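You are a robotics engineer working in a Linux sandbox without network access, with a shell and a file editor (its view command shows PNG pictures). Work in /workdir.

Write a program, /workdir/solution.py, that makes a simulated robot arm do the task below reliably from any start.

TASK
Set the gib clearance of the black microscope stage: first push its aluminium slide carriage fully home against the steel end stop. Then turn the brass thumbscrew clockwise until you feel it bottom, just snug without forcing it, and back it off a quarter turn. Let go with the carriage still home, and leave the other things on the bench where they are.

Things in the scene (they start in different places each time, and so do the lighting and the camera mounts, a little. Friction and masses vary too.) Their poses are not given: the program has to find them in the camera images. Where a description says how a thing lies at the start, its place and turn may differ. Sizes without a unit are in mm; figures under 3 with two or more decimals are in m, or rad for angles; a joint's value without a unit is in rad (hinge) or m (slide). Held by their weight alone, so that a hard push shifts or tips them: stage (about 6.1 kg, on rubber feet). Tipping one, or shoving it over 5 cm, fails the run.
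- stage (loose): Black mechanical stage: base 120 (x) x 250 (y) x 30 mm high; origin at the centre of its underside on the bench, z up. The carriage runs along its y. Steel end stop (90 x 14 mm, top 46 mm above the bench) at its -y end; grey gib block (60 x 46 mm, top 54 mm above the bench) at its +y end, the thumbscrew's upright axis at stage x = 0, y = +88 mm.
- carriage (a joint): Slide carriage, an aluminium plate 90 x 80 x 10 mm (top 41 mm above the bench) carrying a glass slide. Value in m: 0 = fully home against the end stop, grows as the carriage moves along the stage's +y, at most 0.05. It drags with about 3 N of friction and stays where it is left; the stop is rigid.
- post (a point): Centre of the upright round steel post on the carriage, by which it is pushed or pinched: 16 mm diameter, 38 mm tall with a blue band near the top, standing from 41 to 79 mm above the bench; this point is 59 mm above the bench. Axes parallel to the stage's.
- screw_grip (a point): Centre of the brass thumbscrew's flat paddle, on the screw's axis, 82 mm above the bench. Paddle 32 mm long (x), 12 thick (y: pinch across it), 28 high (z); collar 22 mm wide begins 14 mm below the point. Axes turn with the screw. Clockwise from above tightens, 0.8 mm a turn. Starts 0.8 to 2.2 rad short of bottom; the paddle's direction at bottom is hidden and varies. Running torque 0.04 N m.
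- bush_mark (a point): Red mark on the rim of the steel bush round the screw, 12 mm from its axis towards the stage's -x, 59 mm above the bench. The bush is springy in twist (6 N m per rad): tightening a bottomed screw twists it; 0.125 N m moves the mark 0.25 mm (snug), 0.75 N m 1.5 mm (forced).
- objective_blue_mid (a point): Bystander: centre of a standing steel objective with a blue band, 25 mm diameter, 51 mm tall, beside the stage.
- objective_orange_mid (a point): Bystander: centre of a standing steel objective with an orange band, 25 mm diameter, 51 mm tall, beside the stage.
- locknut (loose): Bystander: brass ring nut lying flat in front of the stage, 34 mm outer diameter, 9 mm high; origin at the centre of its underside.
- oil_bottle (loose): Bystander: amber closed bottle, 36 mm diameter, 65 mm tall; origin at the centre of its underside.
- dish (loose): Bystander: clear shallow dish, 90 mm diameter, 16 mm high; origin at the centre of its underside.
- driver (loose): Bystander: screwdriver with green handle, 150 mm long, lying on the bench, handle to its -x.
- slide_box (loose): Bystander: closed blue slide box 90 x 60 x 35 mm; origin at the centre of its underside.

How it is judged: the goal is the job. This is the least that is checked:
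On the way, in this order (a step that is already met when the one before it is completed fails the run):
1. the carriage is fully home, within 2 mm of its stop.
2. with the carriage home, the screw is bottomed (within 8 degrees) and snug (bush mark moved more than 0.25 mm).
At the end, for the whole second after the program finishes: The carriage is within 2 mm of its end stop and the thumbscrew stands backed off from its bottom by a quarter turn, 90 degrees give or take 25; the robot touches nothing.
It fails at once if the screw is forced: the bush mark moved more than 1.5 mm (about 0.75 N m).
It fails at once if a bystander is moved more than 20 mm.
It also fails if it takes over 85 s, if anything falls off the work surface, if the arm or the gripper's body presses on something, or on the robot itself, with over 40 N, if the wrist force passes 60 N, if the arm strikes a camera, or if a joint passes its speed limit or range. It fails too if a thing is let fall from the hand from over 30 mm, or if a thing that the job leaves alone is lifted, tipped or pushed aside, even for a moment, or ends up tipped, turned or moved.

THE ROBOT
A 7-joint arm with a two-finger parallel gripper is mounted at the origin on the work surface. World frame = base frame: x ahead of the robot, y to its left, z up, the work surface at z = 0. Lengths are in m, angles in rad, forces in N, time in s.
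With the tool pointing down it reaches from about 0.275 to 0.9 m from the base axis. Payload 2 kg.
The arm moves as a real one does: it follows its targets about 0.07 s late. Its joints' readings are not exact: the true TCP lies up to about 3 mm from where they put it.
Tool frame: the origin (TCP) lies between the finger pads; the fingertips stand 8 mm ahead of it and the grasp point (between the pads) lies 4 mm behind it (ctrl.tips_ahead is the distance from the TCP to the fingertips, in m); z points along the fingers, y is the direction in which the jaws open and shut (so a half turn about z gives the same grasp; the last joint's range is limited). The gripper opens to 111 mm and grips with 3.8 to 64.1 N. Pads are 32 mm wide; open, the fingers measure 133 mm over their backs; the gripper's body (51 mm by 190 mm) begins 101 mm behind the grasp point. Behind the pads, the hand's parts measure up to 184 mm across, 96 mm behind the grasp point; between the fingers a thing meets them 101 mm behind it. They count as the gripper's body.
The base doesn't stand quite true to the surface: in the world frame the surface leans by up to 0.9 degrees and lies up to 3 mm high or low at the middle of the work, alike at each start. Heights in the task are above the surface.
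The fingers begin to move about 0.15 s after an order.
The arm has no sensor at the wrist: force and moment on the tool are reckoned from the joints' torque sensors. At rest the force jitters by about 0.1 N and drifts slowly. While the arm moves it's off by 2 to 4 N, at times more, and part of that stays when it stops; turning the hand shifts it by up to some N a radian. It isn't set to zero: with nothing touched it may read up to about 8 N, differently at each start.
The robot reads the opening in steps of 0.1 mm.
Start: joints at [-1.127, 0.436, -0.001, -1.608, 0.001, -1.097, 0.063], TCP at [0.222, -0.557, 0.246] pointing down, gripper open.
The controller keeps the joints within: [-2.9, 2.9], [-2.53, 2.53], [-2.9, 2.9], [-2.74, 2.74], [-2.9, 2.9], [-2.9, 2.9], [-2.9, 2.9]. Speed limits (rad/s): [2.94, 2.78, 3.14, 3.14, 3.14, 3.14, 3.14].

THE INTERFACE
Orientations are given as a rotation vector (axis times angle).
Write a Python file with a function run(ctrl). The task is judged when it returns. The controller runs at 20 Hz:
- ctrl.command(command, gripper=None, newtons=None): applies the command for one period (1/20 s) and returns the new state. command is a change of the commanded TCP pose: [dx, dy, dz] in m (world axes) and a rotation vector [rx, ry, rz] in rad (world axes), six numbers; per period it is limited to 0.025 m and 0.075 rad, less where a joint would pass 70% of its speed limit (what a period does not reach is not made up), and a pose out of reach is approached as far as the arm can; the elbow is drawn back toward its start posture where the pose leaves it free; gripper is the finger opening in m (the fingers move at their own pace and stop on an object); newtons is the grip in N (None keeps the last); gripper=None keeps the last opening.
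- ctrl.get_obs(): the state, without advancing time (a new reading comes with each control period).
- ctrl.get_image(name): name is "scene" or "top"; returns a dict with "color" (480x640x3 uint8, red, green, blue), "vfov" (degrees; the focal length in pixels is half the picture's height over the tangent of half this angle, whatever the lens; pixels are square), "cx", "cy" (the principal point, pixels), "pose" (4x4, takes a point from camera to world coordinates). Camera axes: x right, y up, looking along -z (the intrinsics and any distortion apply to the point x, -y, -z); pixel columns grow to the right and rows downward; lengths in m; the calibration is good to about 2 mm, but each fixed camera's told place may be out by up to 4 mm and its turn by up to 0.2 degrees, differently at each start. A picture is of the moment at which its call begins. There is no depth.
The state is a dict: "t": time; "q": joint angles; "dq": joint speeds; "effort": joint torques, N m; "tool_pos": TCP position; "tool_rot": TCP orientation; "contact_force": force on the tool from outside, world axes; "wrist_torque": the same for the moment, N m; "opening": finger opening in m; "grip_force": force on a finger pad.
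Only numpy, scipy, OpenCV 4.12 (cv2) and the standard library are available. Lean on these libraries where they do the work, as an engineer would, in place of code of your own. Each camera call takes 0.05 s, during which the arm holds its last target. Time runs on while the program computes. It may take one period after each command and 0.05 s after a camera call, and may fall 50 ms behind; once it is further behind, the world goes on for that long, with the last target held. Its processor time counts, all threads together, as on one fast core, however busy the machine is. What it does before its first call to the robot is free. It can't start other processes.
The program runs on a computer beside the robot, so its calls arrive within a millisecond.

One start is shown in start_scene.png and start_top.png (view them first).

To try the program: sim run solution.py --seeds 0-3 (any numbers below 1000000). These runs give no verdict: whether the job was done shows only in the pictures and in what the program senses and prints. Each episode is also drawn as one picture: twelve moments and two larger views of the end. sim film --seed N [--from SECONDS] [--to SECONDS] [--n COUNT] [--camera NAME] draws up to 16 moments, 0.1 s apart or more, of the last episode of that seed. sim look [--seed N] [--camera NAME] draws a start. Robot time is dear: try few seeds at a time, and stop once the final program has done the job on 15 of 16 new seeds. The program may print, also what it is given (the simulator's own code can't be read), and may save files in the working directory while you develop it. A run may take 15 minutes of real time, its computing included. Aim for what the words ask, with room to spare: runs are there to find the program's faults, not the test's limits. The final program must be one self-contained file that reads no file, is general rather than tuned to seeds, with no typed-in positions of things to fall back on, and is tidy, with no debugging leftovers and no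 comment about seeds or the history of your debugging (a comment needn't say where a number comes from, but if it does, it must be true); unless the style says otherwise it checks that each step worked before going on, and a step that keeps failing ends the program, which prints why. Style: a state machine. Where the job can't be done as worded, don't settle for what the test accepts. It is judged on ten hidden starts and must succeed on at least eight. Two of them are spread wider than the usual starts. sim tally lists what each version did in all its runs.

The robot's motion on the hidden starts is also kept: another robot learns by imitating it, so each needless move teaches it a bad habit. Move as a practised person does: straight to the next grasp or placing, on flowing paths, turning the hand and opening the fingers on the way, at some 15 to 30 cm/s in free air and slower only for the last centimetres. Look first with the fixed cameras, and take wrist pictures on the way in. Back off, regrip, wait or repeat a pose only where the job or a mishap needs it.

View /workdir/start_scene.png

View /workdir/start_top.png

```bash
cd /workdir; ls -la; sim --help; sim run --help; sim look --help; nproc; python3 -c "import cv2,scipy,matplotlib"
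```

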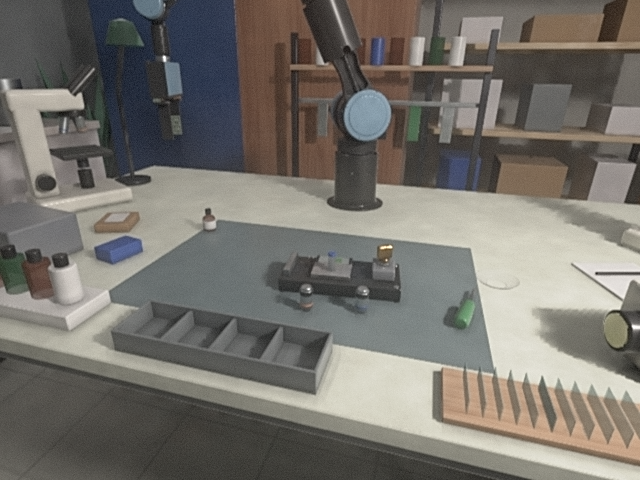

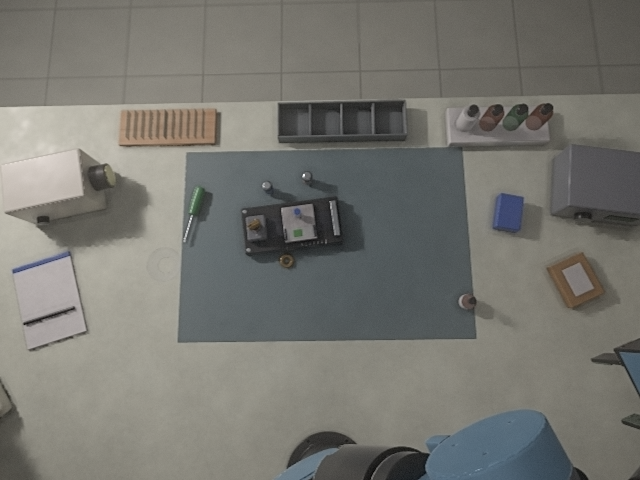

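```text
total 812
drwxr-xr-x  3 agent agent   4096 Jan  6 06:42 .
drwxr-xr-x 23 root  root    4096 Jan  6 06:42 ..
drwxr-xr-x  2 agent agent   4096 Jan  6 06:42 pics
-rw-r--r--  1 agent agent 459941 Jan  1  1970 start_scene.png
-rw-r--r--  1 agent agent 354307 Jan  1  1970 start_top.png
usage: sim [-h] {run,look,film,tally} ...

positional arguments:
  {run,look,film,tally}

options:
  -h, --help            show this help message and exit
usage: sim run [-h] [--seeds SEEDS] [--film] program

positional arguments:
  program

options:
  -h, --help     show this help message and exit
  --seeds SEEDS
  --film
usage: sim look [-h] [--seed SEED] [--camera CAMERA]

options:
  -h, --help       show this help message and exit
  --seed SEED
  --camera CAMERA
4
Traceback (most recent call last):
  File "<string>", line 1, in <module>
    import cv2,scipy,matplotlib
ModuleNotFoundError: No module named 'matplotlib'
```

```bash
cd /workdir; mkdir -p data; cat > cap.py <<'E'
import pickle, numpy as np, os, time
def run(ctrl):
    o=ctrl.get_obs()
    ims={n:[ctrl.get_image(n) for _ in range(4)] for n in ("top","scene")}
    k=len(os.listdir('data'))
    pickle.dump(dict(o=o,ims=ims),open(f'data/c{time.time_ns()}_{os.getpid()}.pkl','wb'))
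    np.set_printoptions(precision=4,suppress=True)
    print(k,o,[a for a in dir(ctrl) if not a.startswith('_')])
    for n in ims: print({a:b for a,b in ims[n][0].items() if a!='color'})
E
sim run cap.py --seeds 0-1; ls data pics
```

```text
seed 0: ran (1.7 s)
  peaks (forces smoothed over 0.04 s; joint_speed as a share of its limit): {'wrist_N': 0.02, 'joint_speed': 0.0}
  printed:
    1 {'t': 0.0, 'q': array([-1.1266,  0.4363, -0.0011, -1.6082,  0.0007, -1.0971,  0.063 ]), 'dq': array([-0.0009, -0.0003, -0.0007,  0.0003,  0.0002,  0.0014,  0.0003]), 'effort': array([ -1.9437, -47.2933,  -3.826 ,  18.1384,  -1.6041,   0.6589,
             0.136 ]), 'tool_pos': array([ 0.2225, -0.5572,  0.2465]), 'tool_rot': array([-2.6007,  1.762 , -0.    ]), 'contact_force': array([ 2.187 ,  2.9639, -4.8855]), 'wrist_torque': array([ 0.4855, -0.1431,  0.1291]), 'grip_force': 0.0, 'opening': 0.11114199999999999} ['MotionError', 'command', 'get_image', 'get_obs', 'tips_ahead']
    {'vfov': 53.35460863611551, 'cx': 320.9900042796939, 'cy': 234.70020586346186, 'pose': array([[-0.0247,  0.9807, -0.1941,  0.3531],
           [-0.9996, -0.0262, -0.0049, -0.0135],
           [-0.0099,  0.1939,  0.981 ,  1.1969],
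           [ 0.    ,  0.    ,  0.    ,  1.    ]])}
    {'vfov': 62.52897341711657, 'cx': 314.4879501679589, 'cy': 244.1724891536998, 'pose': array([[-0.2865, -0.3896,  0.8753,  1.3433],
           [ 0.9579, -0.1324,  0.2546,  0.2339],
           [ 0.0167,  0.9114,  0.4112,  0.4351],
           [ 0.    ,  0.    ,  0.    ,  1.    ]])}
seed 1: ran (1.7 s)
  peaks (forces smoothed over 0.04 s; joint_speed as a share of its limit): {'wrist_N': 0.02, 'joint_speed': 0.0}
  printed:
    0 {'t': 0.0, 'q': array([-1.1266,  0.4363, -0.0011, -1.6082,  0.0007, -1.0971,  0.063 ]), 'dq': array([-0.0007,  0.0001,  0.0011,  0.0011,  0.0004,  0.0006,  0.0006]), 'effort': array([  0.8521, -45.525 ,  -1.6679,  14.726 ,  -0.5064,  -0.4159,
            -0.011 ]), 'tool_pos': array([ 0.2225, -0.5572,  0.2465]), 'tool_rot': array([-2.6007,  1.762 , -0.    ]), 'contact_force': array([ 0.099 , -3.7093, -1.2836]), 'wrist_torque': array([ 0.0154, -0.0017, -0.0126]), 'grip_force': 0.0, 'opening': 0.11114199999999999} ['MotionError', 'command', 'get_image', 'get_obs', 'tips_ahead']
    {'vfov': 53.35460863611551, 'cx': 320.9900042796939, 'cy': 234.70020586346186, 'pose': array([[-0.0409,  0.9786, -0.2018,  0.3383],
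           [-0.999 , -0.0432, -0.0073, -0.0039],
           [-0.0159,  0.2013,  0.9794,  1.2198],
           [ 0.    ,  0.    ,  0.    ,  1.    ]])}
    {'vfov': 62.52897341711657, 'cx': 314.4879501679589, 'cy': 244.1724891536998, 'pose': array([[-0.2496, -0.3663,  0.8964,  1.3449],
           [ 0.9682, -0.1114,  0.224 ,  0.2122],
           [ 0.0178,  0.9238,  0.3825,  0.3984],
           [ 0.    ,  0.    ,  0.    ,  1.    ]])}
2 run
data:
c1799217785812291885_866.pkl
c1799217785944031452_867.pkl

pics:
```

```bash
cd /workdir; sed -i '/print/d;/for n in ims/d' cap.py; sim run cap.py --seeds 2-11 | tail -3; ls pics data; cat > view.py <<'E'
import pickle,glob,cv2,numpy as np
def proj(im,P):
    T=im['pose']; f=240/np.tan(np.radians(im['vfov'])/2)
    c=(np.asarray(P)-T[:3,3])@T[:3,:3]
    return np.stack([im['cx']+f*c[...,0]/-c[...,2], im['cy']-f*c[...,1]/-c[...,2]],-1)
if __name__=='__main__':
  fs=sorted(glob.glob('data/c*.pkl'))
  for n in ('top','scene'):
    t=[]
    for f in fs:
        d=pickle.load(open(f,'rb')); im=d['ims'][n][0]
        u,v=proj(im,[.58,0,.03]).astype(int)
        a=np.mean([i['color'] for i in d['ims'][n]],0).astype(np.uint8)
        t.append(cv2.resize(a[v-80:v+80,u-120:u+120,::-1],None,fx=2,fy=2,interpolation=cv2.INTER_CUBIC))
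    cv2.imwrite(f'pics/m_{n}.png',np.vstack([np.hstack(t[i:i+3]) for i in range(0,12,3)]))
E
python3 view.py
```

View /workdir/pics/m_top.png

View /workdir/pics/m_scene.png

```text
seed 11: ran (1.7 s)
  peaks (forces smoothed over 0.04 s; joint_speed as a share of its limit): {'wrist_N': 0.02, 'joint_speed': 0.0}
10 run
data:
c1799217785812291885_866.pkl
c1799217785944031452_867.pkl
c1799217808644566006_1585.pkl
c1799217808981525940_1587.pkl
c1799217809427742908_1589.pkl
c1799217809676533877_1588.pkl
c1799217819510666729_2984.pkl
c1799217820290453455_2981.pkl
c1799217820835901952_2978.pkl
c1799217822683688751_2987.pkl
c1799217827486797426_4224.pkl
c1799217828197430802_4325.pkl

pics:
```

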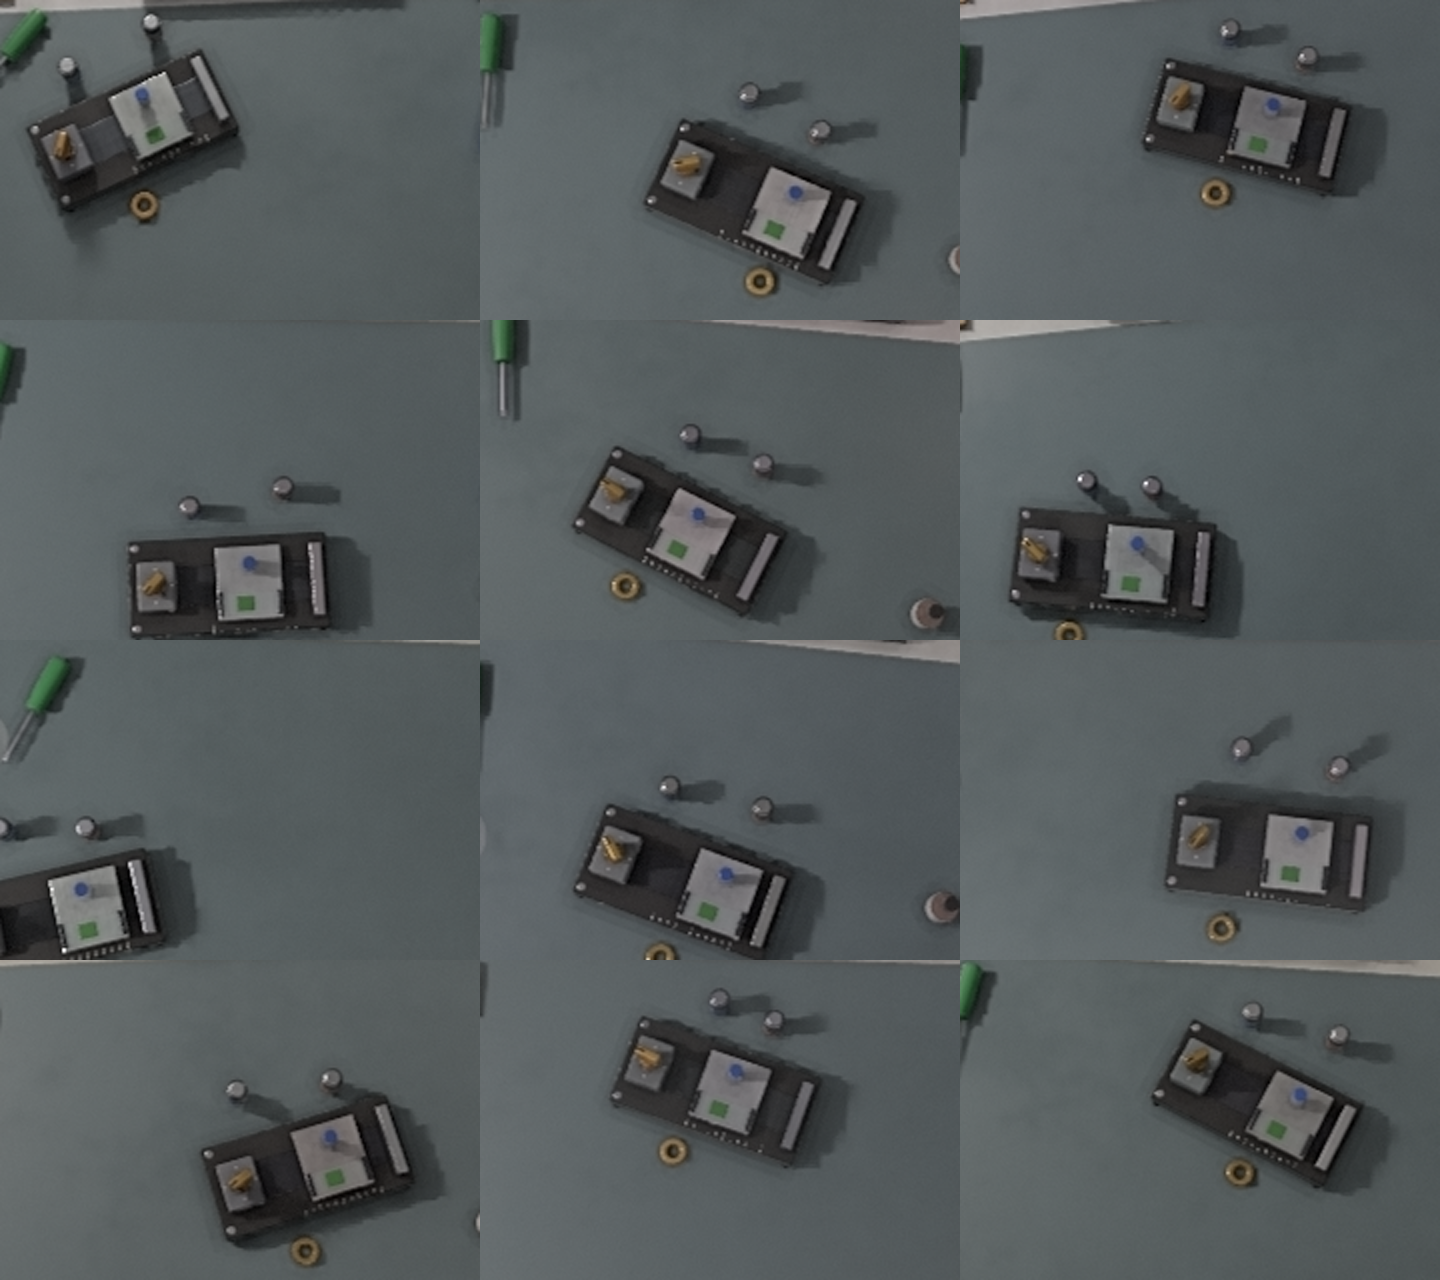

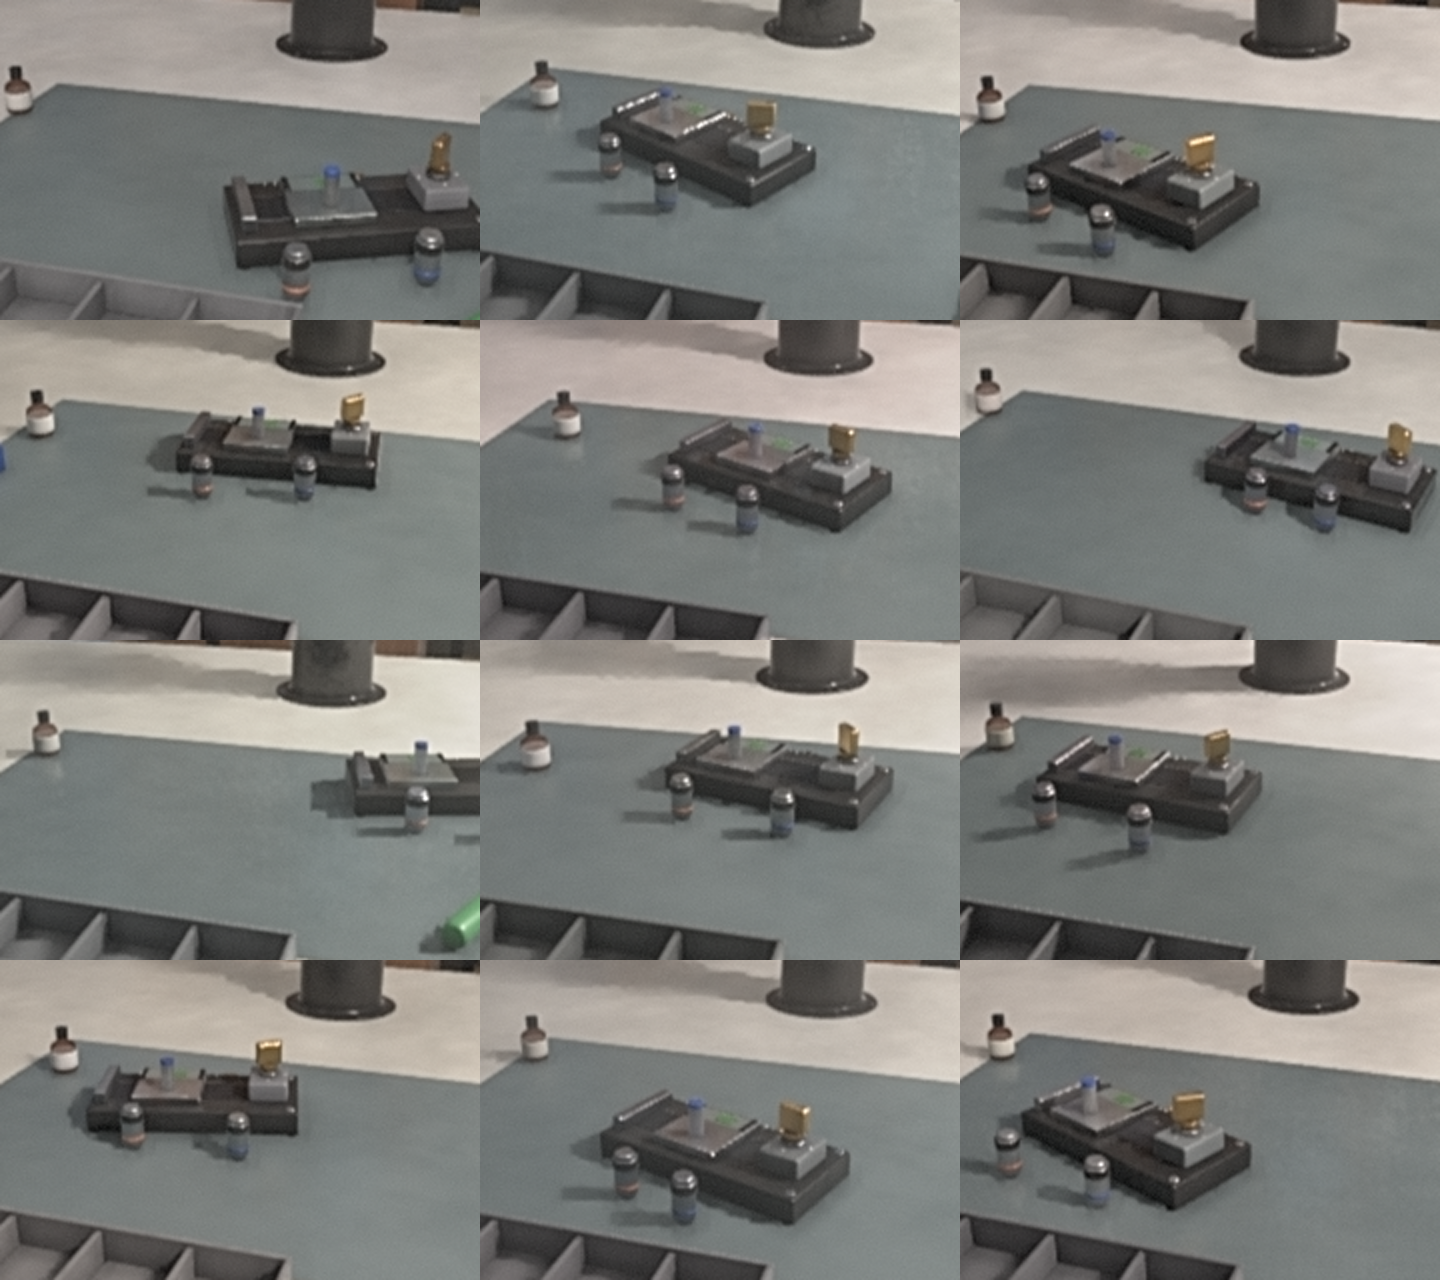

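```bash
cd /workdir; cat > v2.py <<'E'
from view import *
fs=sorted(glob.glob('data/c*.pkl'))
t=[]
for k,(u,v),(u2,v2) in [(3,(230,585),(280,440)),(9,(310,1165),(195,1090))]:
    d=pickle.load(open(fs[k],'rb'))
    row=[]
    for n,(a,b) in (('top',(u,v)),('scene',(u2,v2))):
        im=d['ims'][n][0]; c=proj(im,[.58,0,.03]).astype(int)
        uu=c[0]-120+(a%480)//2; vv=c[1]-80+(b%320)//2
        A=np.mean([i['color'] for i in d['ims'][n]],0)
        print(np.std([i['color'] for i in d['ims'][n]],0,ddof=1).mean())
        row.append(cv2.resize(np.clip(A[vv-45:vv+45,uu-65:uu+65,::-1]*1.4,0,255).astype(np.uint8),None,fx=7,fy=7,interpolation=cv2.INTER_CUBIC))
    t.append(np.hstack(row))
cv2.imwrite('pics/z.png',np.vstack(t))
E
python3 v2.py
```

View /workdir/pics/z.png

```text
1.4017734931225065
2.9756322563499435
1.3735179634503367
2.9085392552499867
```

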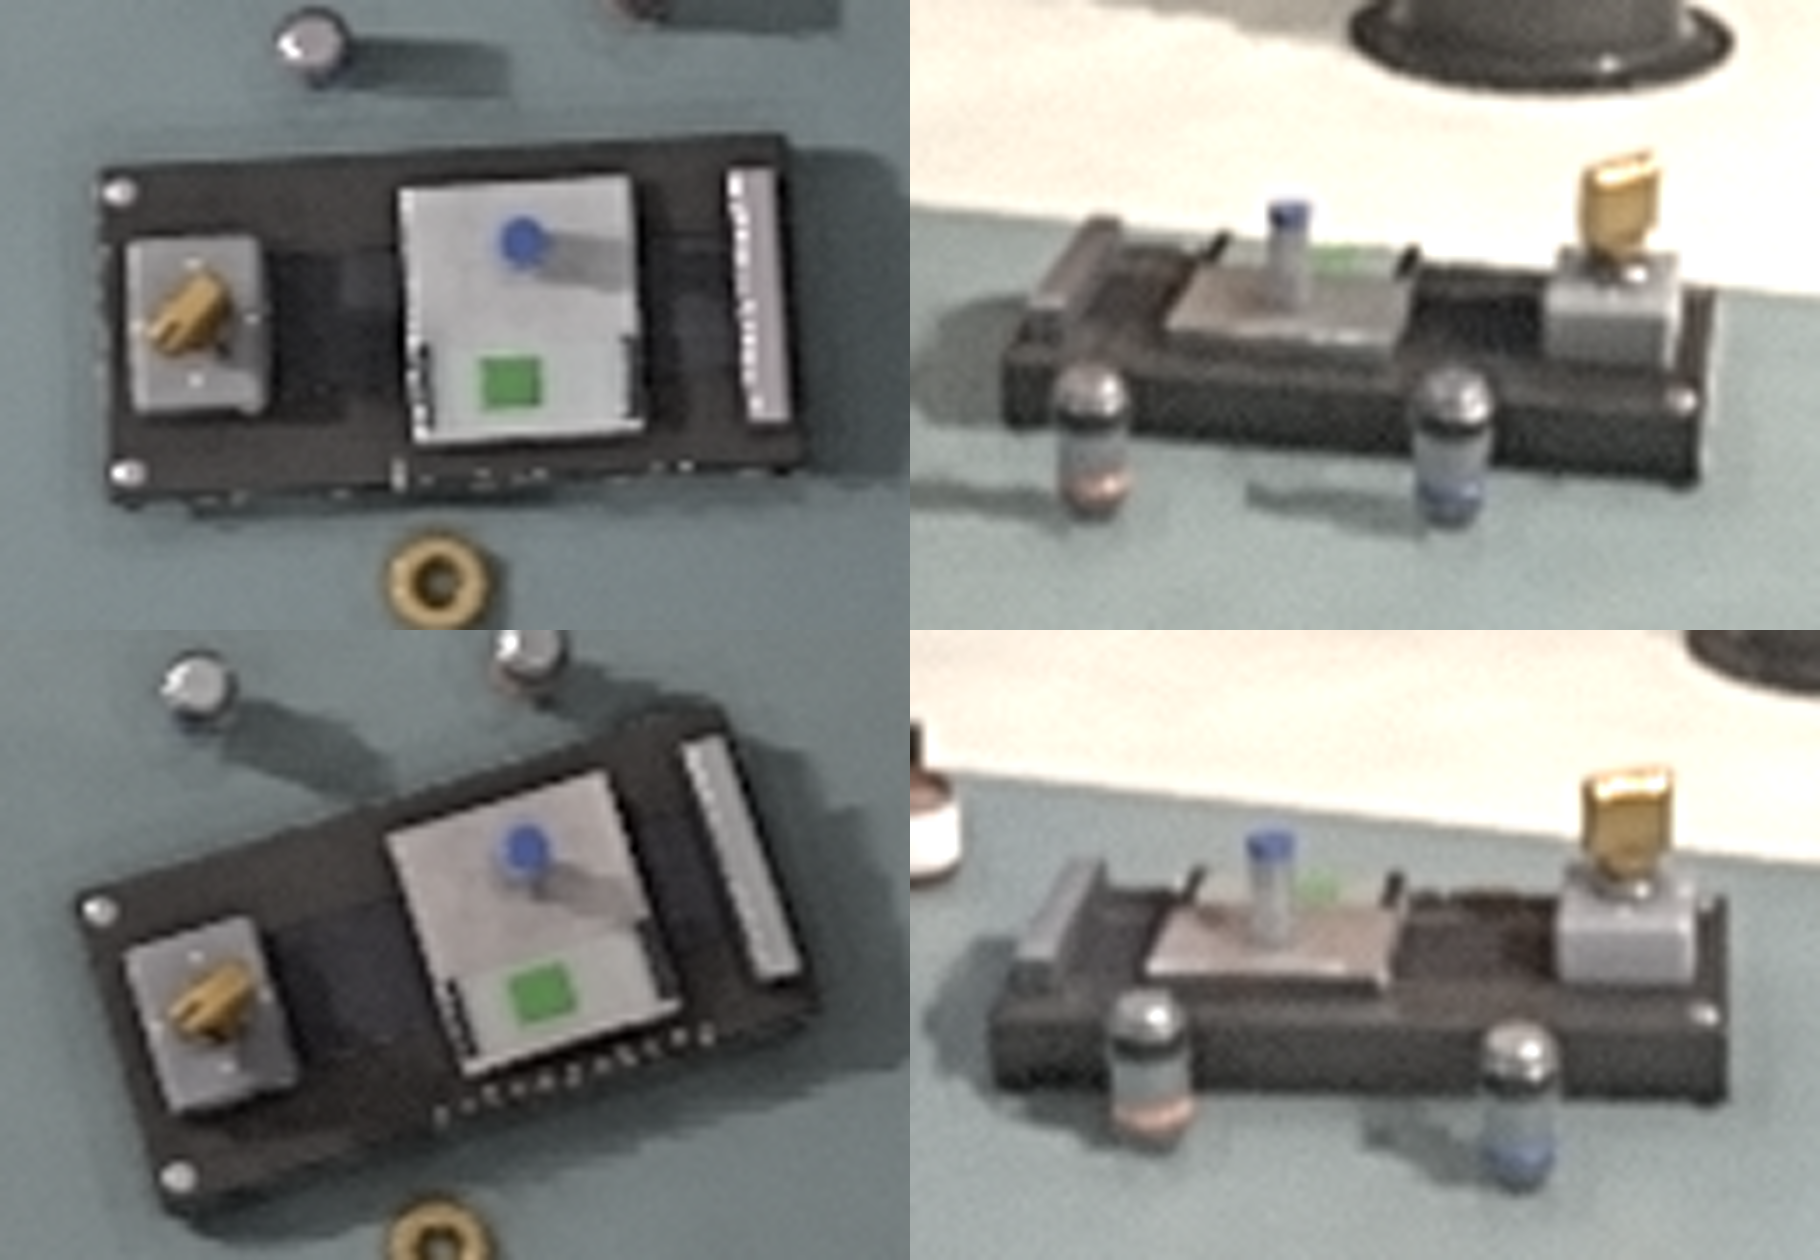

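```bash
cd /workdir; cat > vis.py <<'E'
import cv2
import numpy as np
from scipy.optimize import least_squares

# Stage geometry in its own frame, m. A box is (centre x, centre y, size x, size y, bottom, top).
BASE = (0.0, 0.0, 0.120, 0.250, 0.0, 0.030)
STOP_Y = -0.109
HOME_Y = STOP_Y + 0.007 + 0.040        # centre of the carriage when it is home
SCREW_Y = 0.088
POST_X = 0.018
POST_DY = 0.0
LABEL = (-0.027, 0.006)
POST_RADIUS = 0.008
POST_TOP = 0.079
PADDLE_Z = 0.082
PADDLE_THICKNESS = 0.012
MAX_TRAVEL = 0.05
SEARCH_AREA = (0.25, 0.95, -0.50, 0.50)   # x and y range of the bench within the arm's reach


def rot2(angle):
    c, s = np.cos(angle), np.sin(angle)
    return np.array([[c, -s], [s, c]])


def prism(outline, bottom, top):
    """Corners of an upright prism: the bottom face, then the top face."""
    return np.array([[*p, z] for z in (bottom, top) for p in outline])


def rectangle(cx, cy, sx, sy):
    return np.array([[-1, -1], [1, -1], [1, 1], [-1, 1]]) * [sx / 2, sy / 2] + [cx, cy]


def circle(cx, cy, radius):
    a = np.linspace(0, 2 * np.pi, 12, endpoint=False)
    return np.c_[np.cos(a), np.sin(a)] * radius + [cx, cy]


class View:
    """The mean of a few pictures from one fixed camera, with its calibration."""

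    def __init__(self, shots):
        self.rgb = np.mean([s["color"] for s in shots], axis=0, dtype=np.float32)
        shot = shots[0]
        self.focal = self.rgb.shape[0] / 2 / np.tan(np.radians(shot["vfov"]) / 2)
        self.centre = np.array([shot["cx"], shot["cy"]])
        pose = np.asarray(shot["pose"])
        self.axes, self.origin = pose[:3, :3], pose[:3, 3]

    def project(self, points):
        p = (np.asarray(points) - self.origin) @ self.axes
        return self.centre + self.focal * p[..., :2] * [1, -1] / -p[..., 2:]

    def window(self, points, margin):
        """The part of the picture round some points, and the pixel of its corner."""
        px = self.project(points)
        size = self.rgb.shape[1::-1]
        lo = np.clip(px.min(0) - margin, 0, size).astype(int)
        hi = np.clip(px.max(0) + margin, 0, size).astype(int)
        return self.rgb[lo[1]:hi[1], lo[0]:hi[0]], lo


def paint(polygons, values, background, shape, zoom=4):
    """Draw the convex hulls of pixel polygons in order, as the camera would blur them."""
    canvas = np.full((shape[0] * zoom, shape[1] * zoom), background, np.float32)
    for px, value in zip(polygons, values):
        fixed = np.round(((px + 0.5) * zoom - 0.5) * 16).astype(np.int32)
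        cv2.fillConvexPoly(canvas, cv2.convexHull(fixed), float(value), shift=4)
    small = cv2.resize(canvas, shape[1::-1], interpolation=cv2.INTER_AREA)
    return cv2.GaussianBlur(small, (0, 0), 0.7)


def fit(residual, start, steps, scale):
    """Robust least squares with difference steps wide enough for a drawn model."""
    def jacobian(p):
        return np.stack([(residual(p + d) - residual(p - d)) / (2 * d.sum())
                         for d in np.diag(steps)], axis=1)
    return least_squares(residual, start, jacobian, x_scale=steps, loss="soft_l1",
                         f_scale=scale, ftol=1e-3, max_nfev=12)


def stage_faces(x, y, yaw, travel, g=None):
    """World corners of what is seen of the stage from above, in drawing order."""
    sy,px,py,lx,ly = g if g is not None else (STOP_Y,POST_X,POST_DY,*LABEL)
    slide = sy + 0.047 + travel
    solids = [prism(rectangle(0, 0, 0.120, 0.250), 0.0, 0.030),
              prism(rectangle(0, sy, 0.090, 0.014), 0.030, 0.046),
              prism(rectangle(0, slide, 0.090, 0.080), 0.031, 0.041),
              prism(rectangle(0, SCREW_Y, 0.060, 0.046), 0.030, 0.054),
              prism(rectangle(lx, slide+ly, 0.018, 0.020), 0.042, 0.043),
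              prism(circle(px, slide+py, POST_RADIUS), 0.041, POST_TOP)]
    faces = []
    for solid in solids:
        solid[:, :2] = solid[:, :2] @ rot2(yaw).T + [x, y]
        faces += [solid, solid[len(solid) // 2:]]
    return faces


def search_stage(top):
    """Rough x, y and yaw of the stage: template matching on a map of the bench."""
    cell, half = 0.004, 40
    x0, x1, y0, y1 = SEARCH_AREA
    gx, gy = np.meshgrid(np.arange(x0, x1, cell), np.arange(y0, y1, cell))
    px = top.project(np.dstack([gx, gy, np.full_like(gx, 0.04)])).astype(np.float32)
    grey = np.log(cv2.GaussianBlur(top.rgb.mean(2), (0, 0), 1.0) + 10)
    bench = cv2.remap(grey, px, None, cv2.INTER_LINEAR, borderMode=cv2.BORDER_REPLICATE)
    best = (-1.0, None)
    for yaw in np.radians(np.arange(-180, 180, 6)):
        tops = [f[:, :2] / cell + half for f in stage_faces(0, 0, yaw, MAX_TRAVEL / 2)[1:8:2]]
        template = paint(tops, [-0.6, 0.3, 0.5, 0.15], 0.0, (2 * half + 1,) * 2, zoom=2)
        _, score, _, (i, j) = cv2.minMaxLoc(cv2.matchTemplate(bench, template, cv2.TM_CCOEFF_NORMED))
        if score > best[0]:
            best = (score, np.array([gx[0, i + half], gy[j + half, 0], yaw]))
    return best


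def fit_stage(top, rough, free=False):
    """Refine x, y, yaw and the carriage's travel by matching a drawing of the stage to the picture."""
    rgb, corner = top.window(stage_faces(*rough, 0.0)[0], 8)
    grey = cv2.GaussianBlur(rgb[...,0], (0, 0), 0.5)

    def draw(p, shades, background):
        return paint([top.project(f) - corner for f in stage_faces(*p[:4], p[4:] if len(p)>4 else None)], shades, background, grey.shape)

    def shades_at(p):
        count = len(stage_faces(*p[:4]))
        cover = np.stack([draw(p, row, 0.0).ravel() for row in np.eye(count)], axis=1)
        cover = np.c_[cover, 1 - cover.sum(1)]
        shades = np.linalg.solve(cover.T @ cover + 0.5 * np.eye(count + 1), cover.T @ grey.ravel())
        return shades[:-1], shades[-1]

    p = np.array([*rough, MAX_TRAVEL / 2])
    steps=[0.001, 0.001, 0.01, 0.001]
    for k in range(3+2*free):
        if k==3: p=np.r_[p,STOP_Y,POST_X,POST_DY,LABEL]; steps+=[0.001]*5
        shades, background = shades_at(p)
        p = fit(lambda v: (draw(v, shades, background) - grey).ravel(), p, np.array(steps), 10.0).x
    return p, np.corrcoef(draw(p, shades, background).ravel(), grey.ravel())[0, 1], np.hstack([grey,draw(p, shades, background)])


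def brassness(rgb):
    """0 for grey or bluish pixels, rising to 1 for brass ones."""
    red, blue = rgb[..., 0], rgb[..., 2]
    return np.clip(((red - blue) / (red + blue + 30) - 0.06) / 0.22, 0, 1)


def fit_paddle(views, guess):
    """The paddle's direction, and the pixel of its centre in each view, from its brass outline."""
    centre = np.array([*guess, PADDLE_Z])
    windows = [v.window([centre], 0.032 * v.focal / np.linalg.norm(centre - v.origin)) for v in views]
    masks = [brassness(rgb) for rgb, _ in windows]
    collar = prism(circle(*guess, 0.011), 0.064, 0.068)

    def drawings(p):
        paddle = prism(rectangle(0, 0, 0.031, 0.011) @ rot2(p[0]).T + guess, 0.068, 0.096)
        return [paint([v.project(s) - corner + shift for s in (collar, paddle)], [1, 1], 0.0, m.shape)
                for v, (_, corner), m, shift in zip(views, windows, masks, p[1:].reshape(-1, 2))]

    def residual(p):
        return np.concatenate([(d - m).ravel() for d, m in zip(drawings(p), masks)])

    def centroid(image):
        m = cv2.moments(image)
        return np.array([m["m10"], m["m01"]]) / max(m["m00"], 1e-6)

    p = np.zeros(1 + 2 * len(views))
    p[1:] = np.ravel([centroid(m * (m > 0.5)) - centroid(d) for d, m in zip(drawings(p), masks)])
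    starts = [np.r_[a, p[1:]] for a in np.radians(np.arange(0, 180, 10))]
    p = min(starts, key=lambda s: np.sum(residual(s) ** 2))
    p = fit(residual, p, np.array([0.08] + [0.4] * 2 * len(views)), 0.3).x
    match = min(np.corrcoef(d.ravel(), m.ravel())[0, 1] for d, m in zip(drawings(p), masks))
    return p[0], [v.project(centre) + s for v, s in zip(views, p[1:].reshape(-1, 2))], match, [np.hstack([cv2.resize(a,(120,120)) for a in (d,m)]) for d, m in zip(drawings(p), masks)]


def triangulate(views, pixels, guess):
    """The paddle's centre from its pixels, weighing the cameras against its known height."""
    def residual(p):
        misses = [(v.project(p) - px) * np.linalg.norm(p - v.origin) / v.focal
                  for v, px in zip(views, pixels)]
        return 1000 * np.r_[np.ravel(misses), 1.3 * (p[2] - PADDLE_Z)]
    return least_squares(residual, [*guess, PADDLE_Z]).x
E
cat > tv.py <<'E'
import pickle,glob,time,sys
from vis import *
cv2.setNumThreads(1)
np.set_printoptions(precision=4,suppress=True,linewidth=200)
T=[];P=[]
for f in sorted(glob.glob('data/c*.pkl')):
    d=pickle.load(open(f,'rb')); V=[View(d['ims'][n]) for n in('top','scene')]
    t0=time.time(); s,r=search_stage(V[0]); t1=time.time()
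    p,c,im=fit_stage(V[0],r,True); t2=time.time()
    g=p[:2]+rot2(p[2])@[0,SCREW_Y]
    a,px,m,ims=fit_paddle(V,g); X=triangulate(V,px,g);t3=time.time()
    print(f'{s:.2f} {c:.2f}',p,f'ang {np.degrees(a-p[2])%180:.0f} {m:.2f}',np.round((X-[*g,.082])*1e3,1),np.round(np.ravel([q-v.project([*g,.082]) for q,v in zip(px,V)]),1),f'{t1-t0:.2f} {t2-t1:.2f} {t3-t2:.2f}')
    T.append(np.vstack([cv2.resize(im,(480,180))*1.5,np.hstack(ims)*255]));P.append(p)
print(np.mean(P,0),np.std(P,0))
cv2.imwrite('pics/fit.png',np.vstack([np.hstack(T[i:i+3]) for i in range(0,12,3)]).clip(0,255).astype(np.uint8))
E
OMP_NUM_THREADS=1 python3 tv.py
```

View /workdir/pics/fit.png

```text
0.51 0.74 [ 0.6317  0.1368  0.4032  0.0348 -0.1098  0.0192  0.0002 -0.0242  0.0062] ang 156 0.93 [ 2.6 -4.3 -1.3] [ 0.4 -0.5 -4.2  2.1] 0.20 0.62 0.04
0.79 0.84 [ 0.5307 -0.0382 -0.4326  0.0193 -0.1086  0.0199 -0.0015 -0.0259  0.0056] ang 37 0.71 [-1.4  0.3  3.3] [-0.1 -0.7  0.7 -4.1] 0.14 0.45 0.03
0.65 0.84 [ 0.6228 -0.0639 -0.3643  0.0369 -0.108   0.0208 -0.0016 -0.0249  0.0053] ang 4 0.93 [ 1.6  1.4 -0.7] [ 0.3 -0.6  1.5  1.4] 0.09 0.39 0.04
0.63 0.87 [ 0.4503  0.0109  0.0764  0.0361 -0.1058  0.0207 -0.0027 -0.0254  0.0044] ang 157 0.93 [1.5 3.5 0. ] [-0.9 -0.7  1.8  0.3] 0.09 0.36 0.02
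0.61 0.73 [ 0.5215  0.0636 -0.3832  0.027  -0.1089  0.0192 -0.0003 -0.0261  0.0061] ang 35 0.77 [ -8.2 -15.1   2.2] [ 6.1  3.1 -5.5 -4.6] 0.09 0.34 0.03
0.67 0.78 [ 0.4887  0.12   -0.197   0.0309 -0.1078  0.0213 -0.0011 -0.024   0.0064] ang 32 0.92 [1.1 0.9 0.7] [-1.  -0.6 -0.1 -0.5] 0.10 0.37 0.03
0.58 0.71 [ 0.4305  0.2223  0.2586  0.019  -0.1073  0.0212 -0.0005 -0.0254  0.0061] ang 173 0.87 [-0.6  4.3 -0.4] [-1.9  0.3  1.8  0.5] 0.09 0.44 0.04
0.71 0.81 [ 0.4756  0.0356 -0.2434  0.0151 -0.107   0.0204 -0.0024 -0.0259  0.0052] ang 25 0.84 [-0.8  2.9  1.6] [-0.7 -0.3  2.1 -1.8] 0.10 0.43 0.05
0.80 0.87 [ 0.5192 -0.0851 -0.1125  0.0282 -0.1084  0.0208 -0.0012 -0.0255  0.0055] ang 16 0.78 [-0.  -0.2  0.5] [ 0.2 -0.2  0.1 -0.5] 0.18 0.67 0.06
0.69 0.81 [ 0.5182 -0.0804  0.2537  0.0308 -0.1077  0.0199 -0.0031 -0.0249  0.004 ] ang 145 0.90 [1.2 0.7 0.6] [ 0.3 -0.9  0.9 -0.4] 0.18 0.71 0.05
0.61 0.82 [ 0.6222  0.0079 -0.3106  0.0432 -0.1079  0.0198 -0.0019 -0.0256  0.0059] ang 38 0.80 [1.6 3.5 0.4] [-0.8 -1.   2.3  0. ] 0.17 0.53 0.03
0.73 0.83 [ 0.611  -0.0701 -0.4182  0.0174 -0.107   0.0216 -0.0024 -0.0246  0.0052] ang 4 0.88 [ 4.1 -1.1 -1.1] [ 0.2 -1.  -1.8  2.1] 0.09 0.43 0.03
[ 0.5352  0.0216 -0.1225  0.0282 -0.1078  0.0204 -0.0015 -0.0252  0.0055] [0.0677 0.0942 0.2841 0.0085 0.001  0.0008 0.001  0.0006 0.0007]
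```

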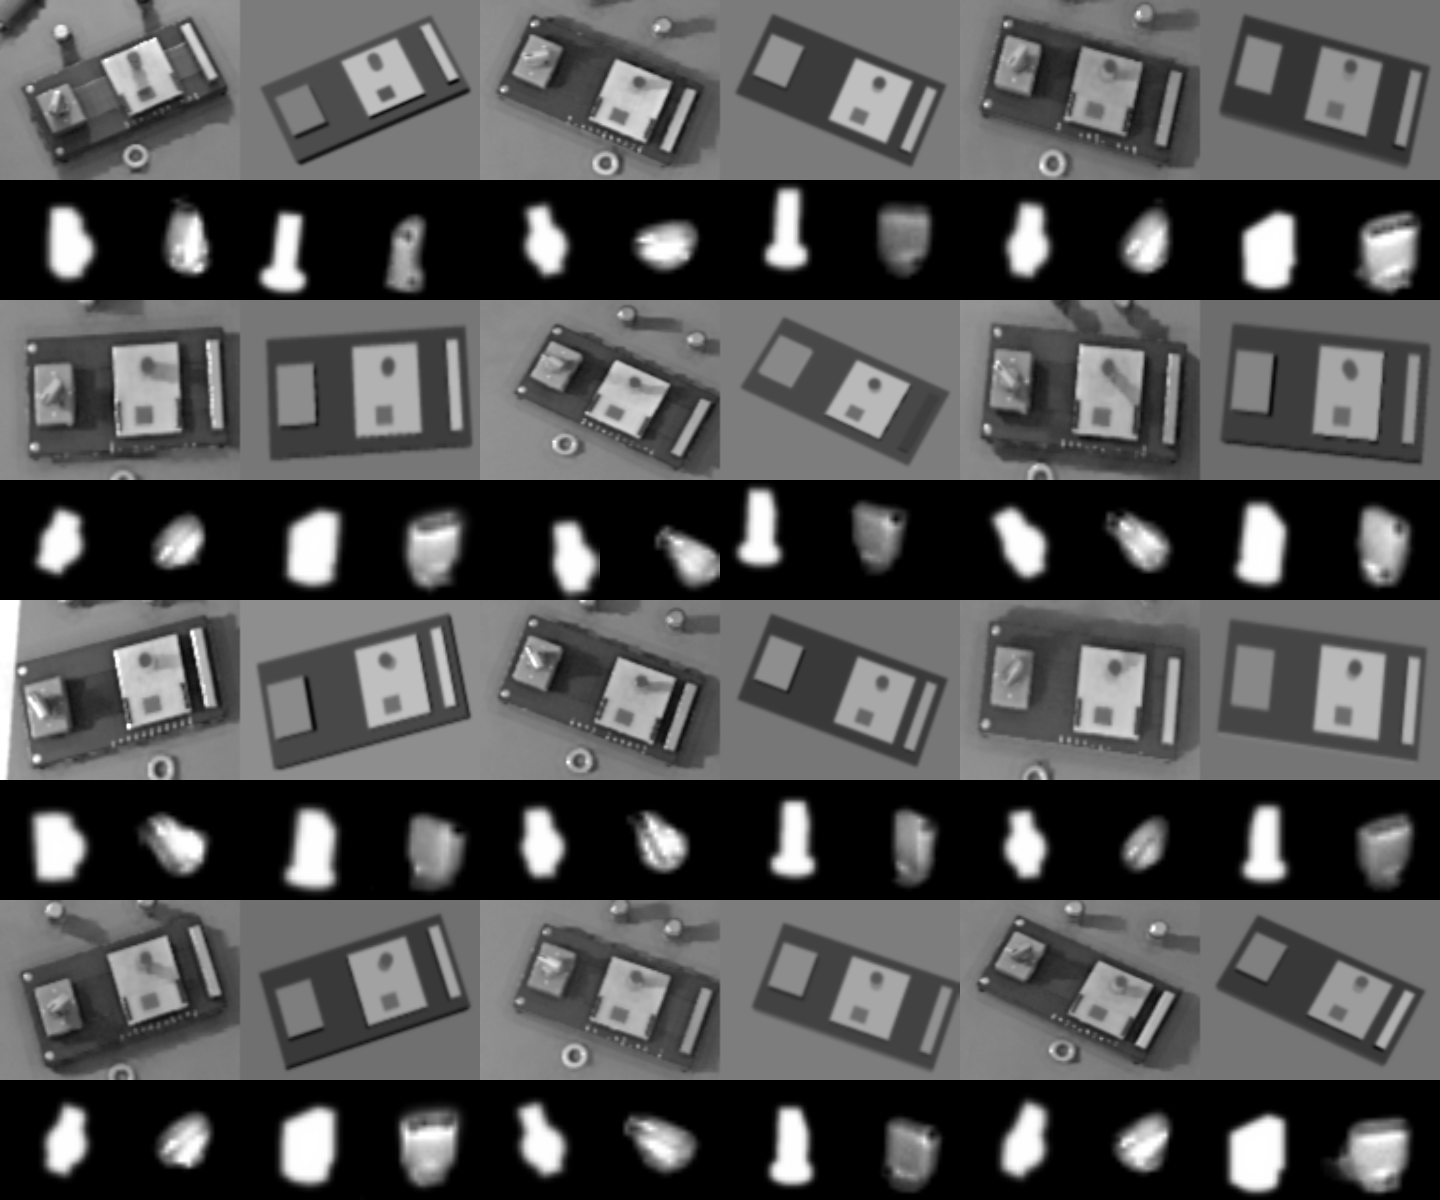

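```bash
cd /workdir; python3 - <<'E'
s=open('vis.py').read()
a=s.index('def search_stage'); b=s.index('def fit_stage')
s=s[:a]+'''def spots(top, channel, height, count):
    """World x, y of the strongest small spots of a colour channel, taken to lie at a height."""
    response = cv2.GaussianBlur(channel, (0, 0), 2.0) - cv2.GaussianBlur(channel, (0, 0), 6.0)
    rows, cols = np.nonzero(response == cv2.dilate(response, np.ones((9, 9))))
    order = np.argsort(-response[rows, cols])
    points = top.on_plane(np.c_[cols, rows][order], height)
    reach = np.linalg.norm(points, axis=1)
    return points[(reach > REACH[0]) & (reach < REACH[1]) & (points[:, 0] > 0)][:count]


def search_stage(top):
    """Rough x, y, yaw and travel: the pair of a blue and a brass spot that best explains the picture."""
    red, green, blue = cv2.split(top.rgb)
    best = (-1.0, None)
    for post in spots(top, blue - (red + green) / 2, POST_TOP, 8):
        for screw in spots(top, red - blue, PADDLE_Z, 30):
            line = screw - post
            along = np.sqrt(max(line @ line - POST_X ** 2, 0.0))
            travel = SCREW_Y - HOME_Y - along
            if not -0.01 < travel < MAX_TRAVEL + 0.01:
                continue
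            yaw = np.arctan2(line[1], line[0]) - np.arctan2(along, -POST_X)
            pose = np.array([*(screw - rot2(yaw) @ [0, SCREW_Y]), yaw, travel])
            faces = stage_faces(*pose)[1::2]
            rgb, corner = top.window(faces[0], 4)
            if min(rgb.shape[:2]) < 20:
                continue
            drawn = paint([top.project(f) - corner for f in faces], TOP_SHADES, 1.0, rgb.shape[:2])
            score = np.corrcoef(drawn.ravel(), rgb[..., 0].ravel())[0, 1]
            if score > best[0]:
                best = (score, pose)
    return best


'''+s[b:]
s=s.replace('''    def window(''','''    def on_plane(self, pixels, height):
        """World x, y of pixels that show points at a known height."""
        rays = np.c_[(pixels - self.centre) * [1, -1], np.full(len(pixels), -self.focal)] @ self.axes.T
        return self.origin[:2] + rays[:, :2] * (height - self.origin[2]) / rays[:, 2:]

    def window(''')
s=s.replace("SEARCH_AREA =","REACH=(0.275,0.9)\nTOP_SHADES=(0.55,1.5,1.8,1.2,1.0,1.0)\nSEARCH_AREA =")
s=s.replace("stage_faces(*rough, 0.0)","stage_faces(*rough)").replace("np.array([*rough, MAX_TRAVEL / 2])","rough")
s=s.replace("STOP_Y = -0.109","STOP_Y = -0.108").replace("POST_X = 0.018","POST_X = 0.020").replace("(-0.027, 0.006)","(-0.025, 0.006)")
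s=s.replace("range(3+2*free)","range(2+2*free)").replace("k==3","k==2")
a=s.index('def brassness'); b=s.index('def fit_paddle')
s=s[:a]+'''def brassness(rgb):
    """0 for the surroundings, rising to 1 for the brass in a small window."""
    red, green, blue = cv2.split(rgb)
    warmth = ((red + green) / 2 - blue) / (red + green + blue + 150)
    low, high = np.percentile(warmth, [50, 96])
    return np.clip(((warmth - low) / (high - low + 1e-6) - 0.2) / 0.55, 0, 1).astype(np.float32)


'''+s[b:]
s=s.replace("for a in (d,m)]) for d, m in zip(drawings(p), masks)]","for a in (d,m)]) for d, m in zip(drawings(p), masks)], [w[0] for w in windows]")
open('vis.py','w').write(s)
s=open('tv.py').read()
s=s.replace("a,px,m,ims=","a,px,m,ims,ws=")
s=s.replace("T.append(np.vstack([cv2.resize(im,(480,180))*1.5,np.hstack(ims)*255]))","W=[cv2.resize(w[...,::-1],(120,120),interpolation=cv2.INTER_CUBIC)*1.3 for w in ws];G=[np.dstack([i*255]*3) for i in ims];T.append(np.hstack([W[0],G[0],W[1],G[1]]))")
s=s.replace("T[i:i+3]) for i in range(0,12,3)","T[i:i+2]) for i in range(0,12,2)")
open('tv.py','w').write(s)
E
OMP_NUM_THREADS=1 python3 tv.py
```

View /workdir/pics/fit.png

```text
0.64 0.75 [ 0.6317  0.1369  0.4034  0.0348 -0.1098  0.0194  0.0002 -0.0241  0.0064] ang 148 0.97 [ 3.9 -3.8 -1.2] [-0.1 -1.  -4.2  2.2] 0.12 0.29 0.03
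0.82 0.84 [ 0.5302 -0.0382 -0.4338  0.0188 -0.108   0.02    0.     -0.025   0.006 ] ang 128 0.96 [-0.6 -0.3  2. ] [ 0.1 -0.5  0.2 -2.5] 0.14 0.23 0.05
0.74 0.83 [ 0.6228 -0.0639 -0.3637  0.0368 -0.108   0.02    0.     -0.025   0.006 ] ang 173 0.96 [ 1.5  1.7 -0.5] [-0.  -0.6  1.4  1.1] 0.09 0.21 0.02
0.84 0.87 [ 0.4502  0.011   0.0767  0.0361 -0.1059  0.0208 -0.0027 -0.0253  0.0045] ang 151 0.96 [1.7 3.9 0.3] [-1.2 -0.9  1.9  0. ] 0.07 0.27 0.04
0.79 0.83 [ 0.5141  0.0458 -0.3778  0.0454 -0.1073  0.022  -0.001  -0.0256  0.0058] ang 64 0.94 [1.1 2.5 1.4] [-0.9 -1.   1.2 -1.4] 0.07 0.26 0.03
0.77 0.78 [ 0.4887  0.1197 -0.1957  0.0309 -0.1073  0.0211 -0.0012 -0.0249  0.0061] ang 39 0.96 [2.1 1.6 0.7] [-1.5 -0.9  0.2 -0.4] 0.12 0.23 0.03
0.63 0.68 [ 0.4304  0.2224  0.2589  0.0183 -0.107   0.021  -0.0002 -0.0254  0.0065] ang 11 0.95 [-0.5  5.  -0.5] [-2.1  0.3  2.1  0.7] 0.10 0.33 0.04
0.75 0.80 [ 0.4756  0.0362 -0.2425  0.0151 -0.1075  0.0209 -0.0025 -0.0261  0.0052] ang 39 0.95 [0.5 2.8 0.5] [-0.8 -0.5  1.7 -0.5] 0.09 0.35 0.03
0.86 0.87 [ 0.5193 -0.0851 -0.1137  0.0282 -0.1084  0.021  -0.0013 -0.0256  0.0053] ang 167 0.95 [ 1.   0.2 -0.1] [ 0.1 -0.4  0.2  0.2] 0.11 0.24 0.03
0.75 0.80 [ 0.5182 -0.0801  0.2537  0.0307 -0.108   0.02   -0.0028 -0.0249  0.0041] ang 136 0.93 [1.7 0.7 0.9] [ 0.2 -1.2  0.7 -0.7] 0.08 0.40 0.04
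0.76 0.81 [ 0.6219  0.0078 -0.3123  0.043  -0.1077  0.0212 -0.0016 -0.0252  0.0059] ang 74 0.96 [ 2.5  3.5 -0.5] [-0.7 -0.9  2.2  1.5] 0.09 0.27 0.03
0.74 0.83 [ 0.611  -0.07   -0.4186  0.0174 -0.1071  0.0199 -0.0021 -0.0248  0.0054] ang 162 0.96 [ 4.  -0.8 -0.9] [-0.1 -1.  -1.8  1.9] 0.08 0.28 0.03
[ 0.5345  0.0202 -0.1221  0.0296 -0.1077  0.0206 -0.0013 -0.0252  0.0056] [0.0678 0.0937 0.2839 0.0098 0.0009 0.0007 0.0011 0.0005 0.0007]
```

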